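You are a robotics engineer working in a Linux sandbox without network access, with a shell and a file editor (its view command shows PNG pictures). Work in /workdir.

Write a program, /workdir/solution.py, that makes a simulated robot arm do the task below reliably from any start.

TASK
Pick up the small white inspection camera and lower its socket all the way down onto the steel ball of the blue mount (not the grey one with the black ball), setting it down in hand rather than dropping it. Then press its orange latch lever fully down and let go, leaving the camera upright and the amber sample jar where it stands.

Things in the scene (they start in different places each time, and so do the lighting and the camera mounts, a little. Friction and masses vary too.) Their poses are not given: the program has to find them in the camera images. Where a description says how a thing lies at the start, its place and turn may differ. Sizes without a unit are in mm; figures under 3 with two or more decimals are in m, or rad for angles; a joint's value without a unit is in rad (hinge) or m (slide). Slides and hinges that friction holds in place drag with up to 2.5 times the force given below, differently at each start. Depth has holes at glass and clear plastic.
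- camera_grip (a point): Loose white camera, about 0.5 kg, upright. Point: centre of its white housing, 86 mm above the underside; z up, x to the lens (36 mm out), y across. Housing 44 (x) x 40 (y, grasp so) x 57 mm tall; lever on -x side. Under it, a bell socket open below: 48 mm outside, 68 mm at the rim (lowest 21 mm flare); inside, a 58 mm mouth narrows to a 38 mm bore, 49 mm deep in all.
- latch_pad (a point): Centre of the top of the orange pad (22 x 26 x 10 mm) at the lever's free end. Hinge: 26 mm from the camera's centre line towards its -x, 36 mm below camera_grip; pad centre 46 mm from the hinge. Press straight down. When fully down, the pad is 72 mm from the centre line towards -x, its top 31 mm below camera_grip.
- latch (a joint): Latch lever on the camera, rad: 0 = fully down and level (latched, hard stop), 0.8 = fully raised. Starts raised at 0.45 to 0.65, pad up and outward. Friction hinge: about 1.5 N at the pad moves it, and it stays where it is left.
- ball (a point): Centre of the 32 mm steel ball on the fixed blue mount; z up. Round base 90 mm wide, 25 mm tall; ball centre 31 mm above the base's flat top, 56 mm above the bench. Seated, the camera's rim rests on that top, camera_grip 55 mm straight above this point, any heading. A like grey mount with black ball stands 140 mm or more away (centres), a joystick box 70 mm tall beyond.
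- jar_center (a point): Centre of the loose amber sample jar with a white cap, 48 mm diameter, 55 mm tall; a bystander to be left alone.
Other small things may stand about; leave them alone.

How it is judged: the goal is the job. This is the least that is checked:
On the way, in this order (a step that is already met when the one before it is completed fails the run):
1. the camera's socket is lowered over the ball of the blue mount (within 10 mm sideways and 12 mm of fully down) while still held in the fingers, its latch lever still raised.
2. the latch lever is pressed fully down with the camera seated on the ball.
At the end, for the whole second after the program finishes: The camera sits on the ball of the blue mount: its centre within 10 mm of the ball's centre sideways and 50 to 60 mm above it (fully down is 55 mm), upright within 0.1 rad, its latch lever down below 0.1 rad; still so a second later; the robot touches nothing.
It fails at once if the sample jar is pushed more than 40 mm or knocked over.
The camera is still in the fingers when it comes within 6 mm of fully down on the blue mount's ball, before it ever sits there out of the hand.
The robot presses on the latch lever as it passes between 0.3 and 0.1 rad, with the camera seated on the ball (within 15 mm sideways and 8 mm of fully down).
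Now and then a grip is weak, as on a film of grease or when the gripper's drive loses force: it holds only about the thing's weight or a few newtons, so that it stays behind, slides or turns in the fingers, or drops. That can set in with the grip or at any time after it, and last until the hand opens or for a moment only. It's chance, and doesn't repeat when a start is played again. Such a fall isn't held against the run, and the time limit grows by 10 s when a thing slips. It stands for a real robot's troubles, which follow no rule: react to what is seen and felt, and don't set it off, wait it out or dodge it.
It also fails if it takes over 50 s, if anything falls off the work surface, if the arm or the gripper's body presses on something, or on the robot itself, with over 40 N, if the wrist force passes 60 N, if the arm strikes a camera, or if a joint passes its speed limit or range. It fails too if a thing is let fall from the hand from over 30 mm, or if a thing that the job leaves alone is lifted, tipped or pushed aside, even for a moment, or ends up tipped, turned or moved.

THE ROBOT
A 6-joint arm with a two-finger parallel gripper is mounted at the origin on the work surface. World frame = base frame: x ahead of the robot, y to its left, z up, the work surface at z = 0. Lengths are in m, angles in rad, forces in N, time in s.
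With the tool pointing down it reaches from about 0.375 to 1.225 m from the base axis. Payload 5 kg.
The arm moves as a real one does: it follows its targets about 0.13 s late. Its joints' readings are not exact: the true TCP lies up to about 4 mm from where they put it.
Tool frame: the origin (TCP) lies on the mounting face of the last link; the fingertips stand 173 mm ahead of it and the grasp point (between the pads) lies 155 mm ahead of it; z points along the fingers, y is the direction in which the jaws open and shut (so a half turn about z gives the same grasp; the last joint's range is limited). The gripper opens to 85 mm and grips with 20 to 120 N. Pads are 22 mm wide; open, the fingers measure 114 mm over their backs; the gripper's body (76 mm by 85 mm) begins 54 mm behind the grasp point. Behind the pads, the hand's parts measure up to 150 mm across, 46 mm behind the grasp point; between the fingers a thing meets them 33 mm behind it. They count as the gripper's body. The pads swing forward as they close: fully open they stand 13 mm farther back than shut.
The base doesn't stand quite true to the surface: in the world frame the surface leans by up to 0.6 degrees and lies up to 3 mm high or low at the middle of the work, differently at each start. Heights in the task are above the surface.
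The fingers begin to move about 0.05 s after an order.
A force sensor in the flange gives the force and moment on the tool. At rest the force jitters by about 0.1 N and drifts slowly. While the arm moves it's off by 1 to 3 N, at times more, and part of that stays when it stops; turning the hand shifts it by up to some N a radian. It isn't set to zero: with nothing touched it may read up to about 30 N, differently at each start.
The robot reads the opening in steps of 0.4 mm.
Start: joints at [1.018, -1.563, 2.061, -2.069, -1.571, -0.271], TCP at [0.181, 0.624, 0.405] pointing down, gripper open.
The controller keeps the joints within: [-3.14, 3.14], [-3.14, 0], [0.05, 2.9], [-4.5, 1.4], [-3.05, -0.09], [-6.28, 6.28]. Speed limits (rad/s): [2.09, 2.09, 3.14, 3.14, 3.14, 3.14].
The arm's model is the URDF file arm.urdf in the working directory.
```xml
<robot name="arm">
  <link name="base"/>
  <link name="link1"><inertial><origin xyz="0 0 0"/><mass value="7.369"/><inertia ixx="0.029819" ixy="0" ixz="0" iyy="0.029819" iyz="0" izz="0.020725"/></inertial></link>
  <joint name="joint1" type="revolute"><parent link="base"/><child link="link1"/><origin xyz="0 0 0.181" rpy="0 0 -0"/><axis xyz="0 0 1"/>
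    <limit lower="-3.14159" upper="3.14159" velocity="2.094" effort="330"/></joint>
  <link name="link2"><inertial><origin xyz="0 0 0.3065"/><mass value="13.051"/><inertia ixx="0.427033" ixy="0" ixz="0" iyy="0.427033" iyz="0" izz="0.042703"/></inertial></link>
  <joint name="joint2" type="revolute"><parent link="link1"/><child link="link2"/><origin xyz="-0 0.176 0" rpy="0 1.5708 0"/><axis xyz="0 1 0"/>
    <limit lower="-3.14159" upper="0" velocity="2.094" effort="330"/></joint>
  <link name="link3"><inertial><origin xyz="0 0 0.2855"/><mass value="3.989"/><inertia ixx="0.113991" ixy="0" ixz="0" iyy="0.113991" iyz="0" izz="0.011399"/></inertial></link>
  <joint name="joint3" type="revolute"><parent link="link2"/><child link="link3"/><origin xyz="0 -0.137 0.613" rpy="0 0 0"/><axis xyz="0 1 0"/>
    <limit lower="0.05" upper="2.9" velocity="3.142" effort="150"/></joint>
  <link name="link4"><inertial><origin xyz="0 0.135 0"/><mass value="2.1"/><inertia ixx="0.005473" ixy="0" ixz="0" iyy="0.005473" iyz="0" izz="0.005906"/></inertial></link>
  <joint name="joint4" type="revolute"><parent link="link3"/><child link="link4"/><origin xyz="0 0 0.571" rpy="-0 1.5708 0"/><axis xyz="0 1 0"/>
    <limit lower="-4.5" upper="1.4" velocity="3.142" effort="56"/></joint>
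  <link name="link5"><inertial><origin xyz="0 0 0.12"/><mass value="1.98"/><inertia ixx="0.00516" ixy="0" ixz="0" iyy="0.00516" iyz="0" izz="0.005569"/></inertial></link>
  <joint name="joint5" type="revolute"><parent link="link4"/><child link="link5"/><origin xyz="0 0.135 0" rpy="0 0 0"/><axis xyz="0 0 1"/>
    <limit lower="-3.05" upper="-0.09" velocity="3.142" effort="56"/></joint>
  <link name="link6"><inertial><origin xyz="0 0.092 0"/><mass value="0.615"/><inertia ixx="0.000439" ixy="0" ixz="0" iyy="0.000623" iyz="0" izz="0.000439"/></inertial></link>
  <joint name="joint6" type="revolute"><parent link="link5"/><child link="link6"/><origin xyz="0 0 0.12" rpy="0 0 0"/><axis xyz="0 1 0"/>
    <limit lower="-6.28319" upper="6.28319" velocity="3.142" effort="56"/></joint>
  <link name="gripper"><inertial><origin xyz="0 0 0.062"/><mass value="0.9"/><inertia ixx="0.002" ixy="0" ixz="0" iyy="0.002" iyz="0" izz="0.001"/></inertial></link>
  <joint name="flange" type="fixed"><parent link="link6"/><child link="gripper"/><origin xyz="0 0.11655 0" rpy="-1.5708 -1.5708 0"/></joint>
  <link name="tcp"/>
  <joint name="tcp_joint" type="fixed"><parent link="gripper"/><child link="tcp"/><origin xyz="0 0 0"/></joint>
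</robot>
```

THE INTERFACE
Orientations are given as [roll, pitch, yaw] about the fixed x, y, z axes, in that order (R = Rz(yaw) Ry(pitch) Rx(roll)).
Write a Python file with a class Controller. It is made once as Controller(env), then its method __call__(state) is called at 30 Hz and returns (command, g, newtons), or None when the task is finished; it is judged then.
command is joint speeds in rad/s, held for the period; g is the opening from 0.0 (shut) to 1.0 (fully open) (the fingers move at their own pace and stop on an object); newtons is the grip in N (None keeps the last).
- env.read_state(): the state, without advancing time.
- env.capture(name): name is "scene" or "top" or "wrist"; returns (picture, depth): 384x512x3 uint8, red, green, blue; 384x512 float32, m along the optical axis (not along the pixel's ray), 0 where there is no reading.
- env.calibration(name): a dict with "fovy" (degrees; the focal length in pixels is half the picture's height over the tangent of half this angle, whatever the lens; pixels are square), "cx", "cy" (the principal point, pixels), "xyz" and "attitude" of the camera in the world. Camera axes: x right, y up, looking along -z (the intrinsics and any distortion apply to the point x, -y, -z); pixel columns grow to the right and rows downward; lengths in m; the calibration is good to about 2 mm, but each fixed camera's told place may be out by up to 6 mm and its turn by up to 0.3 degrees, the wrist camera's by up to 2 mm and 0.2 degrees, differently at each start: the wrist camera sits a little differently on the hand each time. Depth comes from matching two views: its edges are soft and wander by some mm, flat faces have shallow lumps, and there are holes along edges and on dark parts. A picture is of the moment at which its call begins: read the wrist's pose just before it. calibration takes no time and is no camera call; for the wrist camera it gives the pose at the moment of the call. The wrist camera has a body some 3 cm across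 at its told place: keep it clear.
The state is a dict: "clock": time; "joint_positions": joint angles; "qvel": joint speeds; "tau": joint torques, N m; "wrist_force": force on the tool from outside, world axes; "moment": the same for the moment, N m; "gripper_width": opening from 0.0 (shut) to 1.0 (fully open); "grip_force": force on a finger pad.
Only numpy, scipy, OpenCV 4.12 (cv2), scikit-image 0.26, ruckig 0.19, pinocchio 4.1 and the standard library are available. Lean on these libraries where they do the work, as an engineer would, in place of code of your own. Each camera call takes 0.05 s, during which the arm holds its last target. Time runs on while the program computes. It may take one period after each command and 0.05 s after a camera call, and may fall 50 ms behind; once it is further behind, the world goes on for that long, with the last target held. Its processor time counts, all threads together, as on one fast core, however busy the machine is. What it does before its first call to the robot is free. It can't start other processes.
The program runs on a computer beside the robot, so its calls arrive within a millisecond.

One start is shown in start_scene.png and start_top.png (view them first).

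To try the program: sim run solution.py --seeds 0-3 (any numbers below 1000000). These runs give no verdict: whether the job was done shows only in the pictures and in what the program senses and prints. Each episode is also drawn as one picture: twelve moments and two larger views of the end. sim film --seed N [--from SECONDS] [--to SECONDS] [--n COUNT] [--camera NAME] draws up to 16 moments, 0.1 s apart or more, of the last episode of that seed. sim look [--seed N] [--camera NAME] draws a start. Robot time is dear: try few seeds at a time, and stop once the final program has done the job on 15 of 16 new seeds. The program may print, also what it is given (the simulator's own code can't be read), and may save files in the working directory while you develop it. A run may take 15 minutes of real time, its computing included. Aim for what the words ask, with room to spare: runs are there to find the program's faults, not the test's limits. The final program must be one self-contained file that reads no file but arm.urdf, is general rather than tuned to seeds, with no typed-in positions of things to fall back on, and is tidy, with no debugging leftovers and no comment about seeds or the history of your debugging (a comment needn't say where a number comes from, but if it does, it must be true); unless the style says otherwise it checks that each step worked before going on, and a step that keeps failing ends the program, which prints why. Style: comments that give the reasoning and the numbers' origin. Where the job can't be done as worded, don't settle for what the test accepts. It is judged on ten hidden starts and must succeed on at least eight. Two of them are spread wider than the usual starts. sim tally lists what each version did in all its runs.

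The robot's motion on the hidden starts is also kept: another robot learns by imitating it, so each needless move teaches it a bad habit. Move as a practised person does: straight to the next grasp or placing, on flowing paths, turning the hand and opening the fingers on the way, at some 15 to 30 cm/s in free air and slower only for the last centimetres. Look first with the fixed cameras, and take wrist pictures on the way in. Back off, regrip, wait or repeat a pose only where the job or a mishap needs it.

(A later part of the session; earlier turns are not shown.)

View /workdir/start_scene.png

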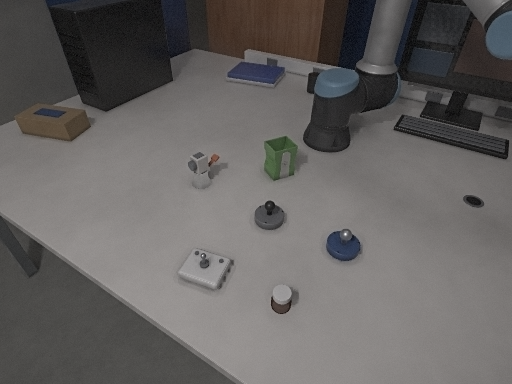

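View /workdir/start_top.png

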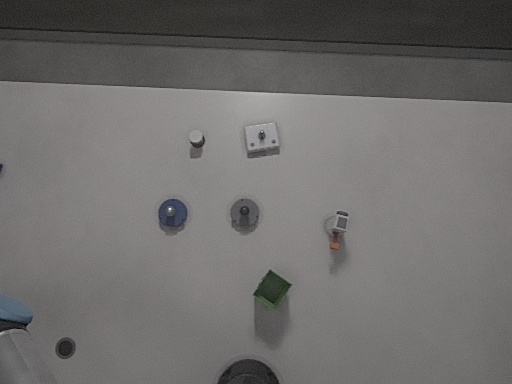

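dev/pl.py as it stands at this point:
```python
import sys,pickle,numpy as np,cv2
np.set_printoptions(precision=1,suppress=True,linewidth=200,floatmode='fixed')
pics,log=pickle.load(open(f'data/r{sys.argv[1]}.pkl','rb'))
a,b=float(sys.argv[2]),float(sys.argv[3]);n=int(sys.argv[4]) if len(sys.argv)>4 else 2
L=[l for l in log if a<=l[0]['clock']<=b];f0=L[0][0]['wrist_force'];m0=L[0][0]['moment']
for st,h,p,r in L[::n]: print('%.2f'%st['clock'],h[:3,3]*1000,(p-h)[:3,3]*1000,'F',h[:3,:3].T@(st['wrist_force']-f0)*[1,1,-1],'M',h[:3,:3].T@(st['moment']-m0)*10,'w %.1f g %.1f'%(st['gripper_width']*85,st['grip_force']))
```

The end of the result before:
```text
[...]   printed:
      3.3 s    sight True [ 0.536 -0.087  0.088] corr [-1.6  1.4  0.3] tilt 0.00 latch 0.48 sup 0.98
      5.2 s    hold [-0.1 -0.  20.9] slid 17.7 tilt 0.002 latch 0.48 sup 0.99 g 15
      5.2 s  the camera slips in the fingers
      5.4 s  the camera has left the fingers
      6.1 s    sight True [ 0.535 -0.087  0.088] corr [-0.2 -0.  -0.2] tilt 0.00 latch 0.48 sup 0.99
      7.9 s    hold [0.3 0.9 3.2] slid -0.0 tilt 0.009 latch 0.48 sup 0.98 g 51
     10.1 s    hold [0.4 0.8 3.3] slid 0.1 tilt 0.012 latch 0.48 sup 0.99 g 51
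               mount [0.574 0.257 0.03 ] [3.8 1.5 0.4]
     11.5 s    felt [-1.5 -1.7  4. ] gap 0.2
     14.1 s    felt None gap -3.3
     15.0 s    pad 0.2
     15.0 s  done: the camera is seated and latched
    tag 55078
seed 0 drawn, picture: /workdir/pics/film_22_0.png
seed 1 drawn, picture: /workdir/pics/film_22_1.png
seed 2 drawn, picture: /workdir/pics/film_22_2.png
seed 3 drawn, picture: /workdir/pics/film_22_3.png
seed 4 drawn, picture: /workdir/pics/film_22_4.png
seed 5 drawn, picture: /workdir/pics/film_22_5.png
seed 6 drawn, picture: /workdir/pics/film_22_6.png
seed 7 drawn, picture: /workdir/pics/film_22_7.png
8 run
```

```bash
cd /workdir; python dev/pl.py 45894 8.2 11.2 2; python dev/pl.py 55078 4.6 6.2 1;python dev/pl.py 46251 9.5 10.1 1; sim film --seed 5 --from 9.3 --to 11.3 --n 8 --camera scene
```

View /workdir/pics/film_22_5.png

```text
8.22 [443.7 -34.9 113.4] [ 0.4 -0.2 -1.2] F [ 0.0  0.0 -0.0] M [0.0 0.0 0.0] w 39.2 g 51.3
8.28 [444.0 -35.1 113.0] [-0.3  0.1  0.0] F [ 0.8 -0.6 11.0] M [ 0.4  2.1 -0.2] w 39.2 g 52.7
8.35 [443.9 -35.1 113.0] [-0.2  0.1  0.1] F [0.1 0.5 5.8] M [ 0.1 -0.1 -0.1] w 45.2 g 0.0
8.42 [443.8 -35.0 113.0] [-0.0 -0.1  0.2] F [0.3 0.4 6.0] M [-0.0 -0.1 -0.1] w 54.8 g 0.0
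8.48 [443.7 -35.1 113.1] [ 0.5 -1.4  0.6] F [0.1 0.3 5.9] M [-0.1 -0.1 -0.2] w 60.1 g 0.0
8.55 [443.8 -35.4 113.2] [ 1.5 -4.5  1.8] F [0.6 0.7 5.7] M [-0.1  0.3 -0.1] w 60.1 g 0.0
8.62 [444.3 -36.8 113.8] [ 3.2 -9.3  3.7] F [1.5 0.6 5.4] M [-0.0  0.8 -0.0] w 60.1 g 0.0
8.68 [445.3 -40.0 115.0] [  4.9 -14.2   5.7] F [0.5 0.8 4.7] M [-0.1  0.9 -0.1] w 60.1 g 0.0
8.75 [447.1 -45.4 117.2] [  6.1 -18.0   7.2] F [0.5 1.1 5.5] M [0.1 1.0 0.1] w 60.1 g 0.0
8.82 [449.7 -52.7 120.1] [  6.6 -19.6   7.8] F [0.8 0.3 6.0] M [0.2 0.5 0.1] w 60.1 g 0.0
8.88 [452.5 -61.0 123.4] [  6.3 -18.9   7.5] F [0.7 0.4 6.4] M [-0.1  0.1 -0.0] w 60.1 g 0.0
8.95 [455.4 -69.4 126.8] [  5.2 -15.8   6.3] F [0.6 0.5 6.2] M [-0.1 -0.4  0.0] w 58.7 g 0.0
9.02 [458.0 -76.9 129.8] [  3.5 -11.0   4.3] F [ 0.0 -0.2  5.9] M [-0.0 -0.8  0.1] w 49.5 g 0.0
9.08 [459.9 -82.6 132.1] [ 1.9 -6.2  2.4] F [-0.5 -0.1  6.5] M [-0.4 -1.1 -0.1] w 39.6 g 0.0
9.15 [461.0 -86.0 133.4] [ 0.8 -2.8  1.0] F [-0.4  0.4  6.6] M [-0.1 -0.9  0.0] w 29.3 g 0.0
9.22 [461.5 -87.8 134.1] [ 0.7 -2.5 -0.9] F [-0.0  0.3  5.7] M [-0.2 -0.4 -0.0] w 19.4 g 0.0
9.28 [461.8 -88.8 134.0] [ 1.3 -4.2 -3.9] F [0.4 0.2 6.2] M [-0.0  0.2  0.0] w 9.5 g 0.0
9.35 [462.3 -90.3 132.8] [ 1.6 -5.3 -6.0] F [0.6 0.9 6.7] M [ 0.0  0.1 -0.1] w 0.7 g 0.0
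9.42 [463.0 -92.5 130.5] [ 1.6 -5.4 -7.0] F [0.8 0.5 6.1] M [-0.0  0.1 -0.0] w 0.0 g 0.0
9.48 [463.8 -94.9 127.6] [ 1.5 -5.0 -7.4] F [ 0.1 -0.3  6.0] M [ 0.1 -0.3 -0.1] w 0.0 g 0.0
9.55 [464.5 -97.2 124.4] [ 1.3 -4.4 -7.6] F [1.2 0.3 7.1] M [ 0.1  2.6 -0.0] w 0.0 g 0.9
9.62 [465.2 -99.2 121.1] [ 1.1 -3.8 -7.7] F [0.7 0.4 8.2] M [-0.1  2.4 -0.1] w 0.0 g 0.9
9.68 [ 465.7 -101.0  117.8] [ 1.0 -3.2 -7.7] F [0.7 0.3 8.1] M [-0.1  2.6 -0.1] w 0.0 g 0.9
9.75 [ 466.2 -102.5  114.5] [ 0.8 -2.7 -7.6] F [0.6 0.4 7.4] M [-0.0  2.5 -0.2] w 0.0 g 0.9
9.82 [ 466.6 -103.7  111.2] [ 0.6 -2.0 -6.8] F [ 1.2 -0.1  7.3] M [-0.1  2.7  0.1] w 0.0 g 0.9
9.88 [ 466.9 -104.7  108.1] [ 0.4 -1.4 -5.6] F [ 1.4 -0.1  7.5] M [-0.0  2.6 -0.0] w 0.0 g 0.9
9.95 [ 467.1 -105.4  105.5] [ 0.3 -1.0 -4.4] F [1.0 0.2 7.2] M [-0.3  2.5 -0.2] w 0.0 g 0.9
10.02 [ 467.2 -105.9  103.4] [ 0.2 -0.6 -3.4] F [0.9 0.4 7.6] M [-0.2  2.5 -0.3] w 0.0 g 0.9
10.08 [ 467.3 -106.2  101.8] [ 0.1 -0.4 -2.6] F [0.7 0.2 7.5] M [-0.1  2.7 -0.1] w 0.0 g 0.9
10.15 [ 467.4 -106.4  100.5] [ 0.1 -0.3 -2.0] F [1.1 0.6 7.4] M [-0.3  2.7 -0.2] w 0.0 g 0.8
10.22 [ 467.4 -106.5   99.6] [ 0.1 -0.2 -1.7] F [0.9 0.6 7.6] M [-0.2  2.8 -0.1] w 0.0 g 0.9
10.28 [ 467.5 -106.7   98.8] [ 0.0 -0.2 -1.6] F [0.6 0.3 7.3] M [-0.3  2.7 -0.1] w 0.0 g 0.9
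10.35 [ 467.5 -106.8   98.2] [-0.0 -0.1 -1.6] F [0.7 0.1 9.7] M [ 0.4  0.8 -0.2] w 0.0 g 2.0
10.42 [ 467.8 -107.0   97.7] [-0.2  0.1 -1.8] F [-1.1  0.2 12.0] M [ 1.1 -3.3 -0.1] w 0.0 g 3.1
10.48 [ 468.0 -107.3   97.2] [-0.4  0.3 -2.0] F [-2.0  0.2 13.4] M [ 0.6 -5.7 -0.0] w 0.0 g 3.8
10.55 [ 468.1 -107.4   96.6] [-0.5  0.4 -2.1] F [-1.8  0.2 13.3] M [ 0.3 -5.6 -0.1] w 0.0 g 3.8
10.62 [ 468.1 -107.4   96.0] [-0.5  0.4 -2.1] F [-1.8  0.4 12.7] M [ 0.4 -5.5 -0.0] w 0.0 g 3.6
10.68 [ 468.1 -107.5   95.3] [-0.5  0.4 -2.1] F [-1.7  0.1 12.4] M [ 0.2 -5.4 -0.1] w 0.0 g 3.4
10.75 [ 468.1 -107.5   94.6] [-0.5  0.4 -2.1] F [-1.9  0.4 12.4] M [ 0.2 -5.3 -0.1] w 0.0 g 3.2
10.82 [ 468.1 -107.5   93.9] [-0.5  0.4 -2.0] F [-1.6  0.3 12.0] M [ 0.2 -5.0 -0.1] w 0.0 g 3.1
10.88 [ 468.1 -107.5   93.2] [0.0 0.0 0.5] F [-2.0 -0.1 11.5] M [ 0.1 -5.1 -0.1] w 0.0 g 2.8
10.95 [ 468.1 -107.5   93.3] [-0.0  0.0  1.5] F [-0.1  0.4  9.5] M [ 0.3 -0.3 -0.1] w 0.0 g 1.6
11.02 [ 468.0 -107.4   93.7] [ 0.0 -0.0  3.8] F [ 1.2 -0.1  7.7] M [ 0.3  3.2 -0.1] w 0.0 g 0.9
11.08 [ 468.0 -107.4   94.9] [ 0.1 -0.1  7.6] F [1.3 0.9 7.7] M [-0.1  3.3 -0.2] w 0.0 g 1.0
11.15 [ 468.0 -107.4   97.6] [ 0.1 -0.1 12.1] F [1.3 0.7 7.1] M [-0.1  3.8 -0.1] w 0.0 g 1.2
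4.62 [535.8 -86.9  91.0] [ 0.0 -0.0 -0.0] F [ 0.0  0.0 -0.0] M [0.0 0.0 0.0] w 56.2 g 0.0
4.65 [535.8 -87.0  91.0] [ 0.0 -0.0 -0.0] F [-0.0  0.1  0.1] M [ 0.0 -0.0 -0.0] w 51.2 g 0.0
4.68 [535.8 -86.9  91.0] [ 0.0 -0.0 -0.0] F [ 0.4 -0.2 -0.0] M [ 0.0 -0.0  0.0] w 46.3 g 0.0
4.72 [535.8 -87.0  91.0] [ 0.0 -0.0 -0.0] F [-0.5  0.2  1.5] M [ 1.9 -0.7 -0.2] w 41.3 g 0.9
4.75 [536.1 -87.1  91.2] [-0.2  0.1 -0.2] F [ 2.1 -1.2 -1.5] M [4.0 4.9 0.1] w 39.2 g 51.5
4.78 [536.0 -87.0  91.1] [-0.2  0.1 -0.0] F [0.1 1.0 3.6] M [-0.1  1.0  0.1] w 39.2 g 52.0
4.82 [536.0 -87.0  91.1] [-0.2  0.1  0.4] F [0.1 0.6 2.1] M [0.5 1.1 0.0] w 39.2 g 52.0
4.85 [536.0 -87.0  91.2] [-0.2  0.1  1.2] F [0.9 0.7 0.6] M [-0.8  2.5  0.1] w 39.2 g 51.9
4.88 [535.9 -87.0  91.2] [-0.1  0.0  2.5] F [ 0.4  0.4 -2.4] M [-0.2  1.6  0.1] w 39.2 g 51.5
4.92 [535.7 -86.9  91.3] [ 0.1 -0.1  4.5] F [-0.3 -0.1 -3.3] M [2.2 0.4 0.0] w 39.2 g 51.5
4.95 [535.6 -86.8  91.7] [ 0.2 -0.1  6.7] F [-0.1  0.2 -5.3] M [ 0.3 -0.2  0.0] w 39.2 g 51.2
4.98 [535.5 -86.8  92.4] [ 0.4 -0.2  9.3] F [-0.2 -0.1 -4.2] M [ 0.0 -0.3  0.0] w 39.2 g 43.9
5.02 [535.4 -86.8  93.7] [ 0.4 -0.2 12.0] F [-0.3  0.4 -2.8] M [-0.3 -0.4 -0.0] w 39.6 g 27.3
5.05 [535.5 -86.8  95.6] [ 0.4 -0.2 14.8] F [-0.3  0.1 -3.1] M [-0.0 -0.1 -0.1] w 39.6 g 24.0
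5.08 [535.5 -86.8  98.0] [ 0.3 -0.1 17.7] F [-0.3 -0.2 -2.6] M [ 0.0 -0.1 -0.0] w 39.6 g 22.0
5.12 [535.5 -86.8 101.0] [ 0.3 -0.1 20.5] F [-0.3 -0.1 -2.5] M [-0.2 -0.2 -0.0] w 39.6 g 19.7
5.15 [535.6 -86.8 104.7] [ 0.3 -0.1 23.1] F [ 0.1  1.4 -3.1] M [-0.5 -0.2  0.1] w 39.6 g 17.4
5.18 [535.6 -86.9 108.9] [ 0.3 -0.1 24.3] F [ 0.3  1.7 -2.9] M [-0.9 -0.2 -0.0] w 39.6 g 15.0
5.27 [536.0 -87.0 120.2] [-0.1  0.1 17.4] F [ 0.6 -0.4 -0.1] M [ 1.9  0.3 -0.0] w 39.2 g 16.0
5.30 [535.9 -87.0 123.8] [-0.1  0.0 17.2] F [-0.7  1.5 -2.8] M [-1.7 -0.1 -0.1] w 39.2 g 20.6
5.33 [535.9 -87.0 127.4] [-0.0  0.0 15.8] F [-0.9  0.9 -2.5] M [-1.5 -0.2  0.0] w 38.9 g 22.1
5.37 [535.8 -87.0 131.1] [-0.0  0.0 13.1] F [-0.2  0.6 -2.1] M [ 0.3 -0.2  0.0] w 37.8 g 22.0
5.40 [535.9 -87.0 134.7] [-0.1  0.0  9.6] F [ 0.2  0.3 -0.1] M [-0.1 -0.1  0.0] w 32.9 g 0.0
5.43 [536.0 -87.0 137.8] [-0.2  0.1  6.5] F [-0.1 -0.1  0.6] M [-0.0 -0.1  0.0] w 27.6 g 0.0
5.47 [536.1 -87.1 140.2] [-0.2  0.1  4.1] F [ 0.3 -0.2  0.7] M [-0.0 -0.0 -0.0] w 22.3 g 0.0
5.50 [536.1 -87.1 141.8] [-0.3  0.1  2.5] F [-0.4 -0.1  0.5] M [-0.1 -0.2 -0.1] w 16.6 g 0.0
5.53 [536.1 -87.1 142.8] [-0.2  0.1  1.5] F [-0.5 -0.2  0.7] M [ 0.1 -0.2 -0.1] w 11.3 g 0.0
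5.57 [536.0 -87.0 143.4] [-0.2  0.1  0.9] F [-0.4 -0.3 -0.3] M [-0.0 -0.2 -0.1] w 6.0 g 0.0
5.60 [536.0 -87.0 143.8] [-0.1  0.1  0.5] F [-0.4 -0.2 -0.4] M [-0.0 -0.2 -0.1] w 4.9 g 0.0
5.63 [535.9 -87.0 144.0] [-0.1  0.0  0.3] F [-0.5  0.1 -0.5] M [-0.0 -0.2 -0.0] w 9.2 g 0.0
5.67 [535.9 -87.0 144.1] [-0.1  0.0  0.2] F [-0.2  0.3 -0.5] M [-0.1 -0.2 -0.0] w 14.1 g 0.0
5.70 [535.9 -87.0 144.2] [-0.1  0.0  0.1] F [-0.1  0.3 -0.5] M [-0.1 -0.2 -0.0] w 19.1 g 0.0
5.73 [535.9 -87.0 144.2] [-0.0  0.0  0.0] F [-0.4  0.2 -0.0] M [ 0.0 -0.2 -0.0] w 24.0 g 0.0
5.77 [535.9 -87.0 144.3] [-0.0  0.0  0.0] F [-0.2  0.4 -0.0] M [-0.0 -0.2 -0.1] w 29.0 g 0.0
5.80 [535.8 -87.0 144.3] [-0.0  0.0  0.0] F [-0.2  0.2 -0.3] M [ 0.0 -0.2  0.0] w 33.9 g 0.0
5.83 [535.8 -87.0 144.3] [-0.0  0.0  0.0] F [-0.3  0.0 -0.3] M [-0.0 -0.2 -0.1] w 38.9 g 0.0
5.87 [535.8 -87.0 144.3] [-0.0 -0.0  0.0] F [ 0.1  0.1 -0.2] M [-0.1 -0.2 -0.0] w 43.8 g 0.0
5.90 [535.8 -86.9 144.3] [ 0.0 -0.0  0.0] F [-0.3  0.1 -0.3] M [-0.1 -0.1 -0.0] w 48.8 g 0.0
5.93 [535.8 -87.0 144.3] [ 0.0 -0.0  0.0] F [-0.4  0.2 -0.2] M [-0.0 -0.2  0.0] w 53.7 g 0.0
5.97 [535.8 -86.9 144.3] [ 0.0 -0.0  0.0] F [ 0.0 -0.0 -0.0] M [-0.0 -0.1  0.0] w 58.7 g 0.0
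6.00 [535.8 -87.0 144.3] [ 0.0 -0.0 -0.0] F [-0.1  0.1 -0.5] M [-0.1 -0.1  0.0] w 63.6 g 0.0
6.03 [535.8 -87.0 144.3] [-0.0  0.0 -0.0] F [-0.3  0.3 -0.1] M [-0.1 -0.0 -0.0] w 68.2 g 0.0
6.07 [535.8 -87.0 144.3] [-0.0 -0.0 -0.0] F [-0.2  0.2 -0.2] M [-0.1 -0.1 -0.0] w 72.8 g 0.0
6.10 [535.8 -86.9 144.3] [ 0.0 -0.0 -0.0] F [-0.5  0.2 -0.2] M [-0.1 -0.2  0.0] w 77.4 g 0.0
6.13 [535.8 -87.0 144.3] [-0.0 -0.0 -0.0] F [-0.2  0.0 -0.3] M [-0.1 -0.1  0.1] w 81.6 g 0.0
9.52 [465.2 343.8 120.2] [ 0.4  0.1 -1.3] F [ 0.0  0.0 -0.0] M [0.0 0.0 0.0] w 39.2 g 50.7
9.55 [465.2 343.8 119.8] [ 0.4  0.1 -1.2] F [ 0.2  0.3 -0.0] M [-0.0 -0.1  0.0] w 39.2 g 50.7
9.58 [465.2 343.8 119.4] [ 0.4  0.1 -1.2] F [ 0.3 -0.1  0.2] M [-0.1 -0.0 -0.0] w 39.2 g 50.7
9.62 [465.2 343.8 119.1] [ 0.3  0.1 -1.2] F [0.2 0.0 0.2] M [-0.0 -0.0 -0.0] w 39.2 g 50.7
9.65 [465.2 343.8 118.7] [ 0.4  0.1 -1.2] F [-0.2  0.2  0.0] M [ 0.0  0.0 -0.0] w 39.2 g 50.7
9.68 [465.2 343.8 118.4] [ 0.3  0.1 -1.2] F [-0.0  0.2  0.0] M [ 0.0 -0.0 -0.0] w 39.2 g 50.7
9.72 [465.2 343.8 118.0] [ 0.3  0.1 -1.2] F [-0.1  0.3  0.2] M [-0.0 -0.1 -0.1] w 39.2 g 50.7
9.75 [465.2 343.8 117.7] [ 0.3  0.1 -1.2] F [0.1 0.0 0.5] M [ 0.0  0.0 -0.0] w 39.2 g 50.7
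9.78 [465.2 343.8 117.4] [ 0.3  0.1 -1.2] F [-0.2 -0.0  0.2] M [ 0.0 -0.1 -0.1] w 39.2 g 50.7
9.82 [465.3 343.9 117.2] [0.0 0.0 0.0] F [-1.0 -2.6 12.9] M [ 9.6 -0.8 -0.5] w 39.2 g 52.0
9.85 [465.6 344.0 117.2] [-0.2 -0.1  0.0] F [-0.8 -3.4 16.5] M [13.1 -0.1 -0.4] w 39.2 g 52.5
9.88 [465.7 344.0 117.1] [-0.3 -0.1  0.0] F [ 0.4 -0.9  4.0] M [ 1.4  0.9 -0.1] w 40.6 g 0.0
9.92 [465.5 343.9 117.0] [-0.2 -0.1  0.1] F [-0.1 -0.5  4.5] M [ 0.1 -0.1 -0.1] w 45.2 g 0.0
9.95 [465.4 343.9 117.0] [-0.1 -0.1  0.2] F [-0.0 -0.5  4.6] M [ 0.1 -0.1 -0.1] w 50.2 g 0.0
9.98 [465.4 343.9 117.1] [-0.0 -0.2  0.2] F [ 0.2 -0.1  4.6] M [ 0.0 -0.1 -0.0] w 54.8 g 0.0
10.02 [465.4 343.9 117.1] [ 0.1 -0.6  0.3] F [ 0.2 -0.2  4.4] M [ 0.0 -0.1 -0.1] w 59.0 g 0.0
10.05 [465.4 343.8 117.2] [ 0.2 -1.5  0.6] F [ 0.2 -0.1  4.8] M [-0.0  0.1  0.0] w 60.1 g 0.0
10.08 [465.4 343.7 117.2] [ 0.4 -2.8  1.1] F [0.1 0.2 4.7] M [-0.0  0.3 -0.1] w 60.1 g 0.0
picture: /workdir/pics/part_0_5.png
```

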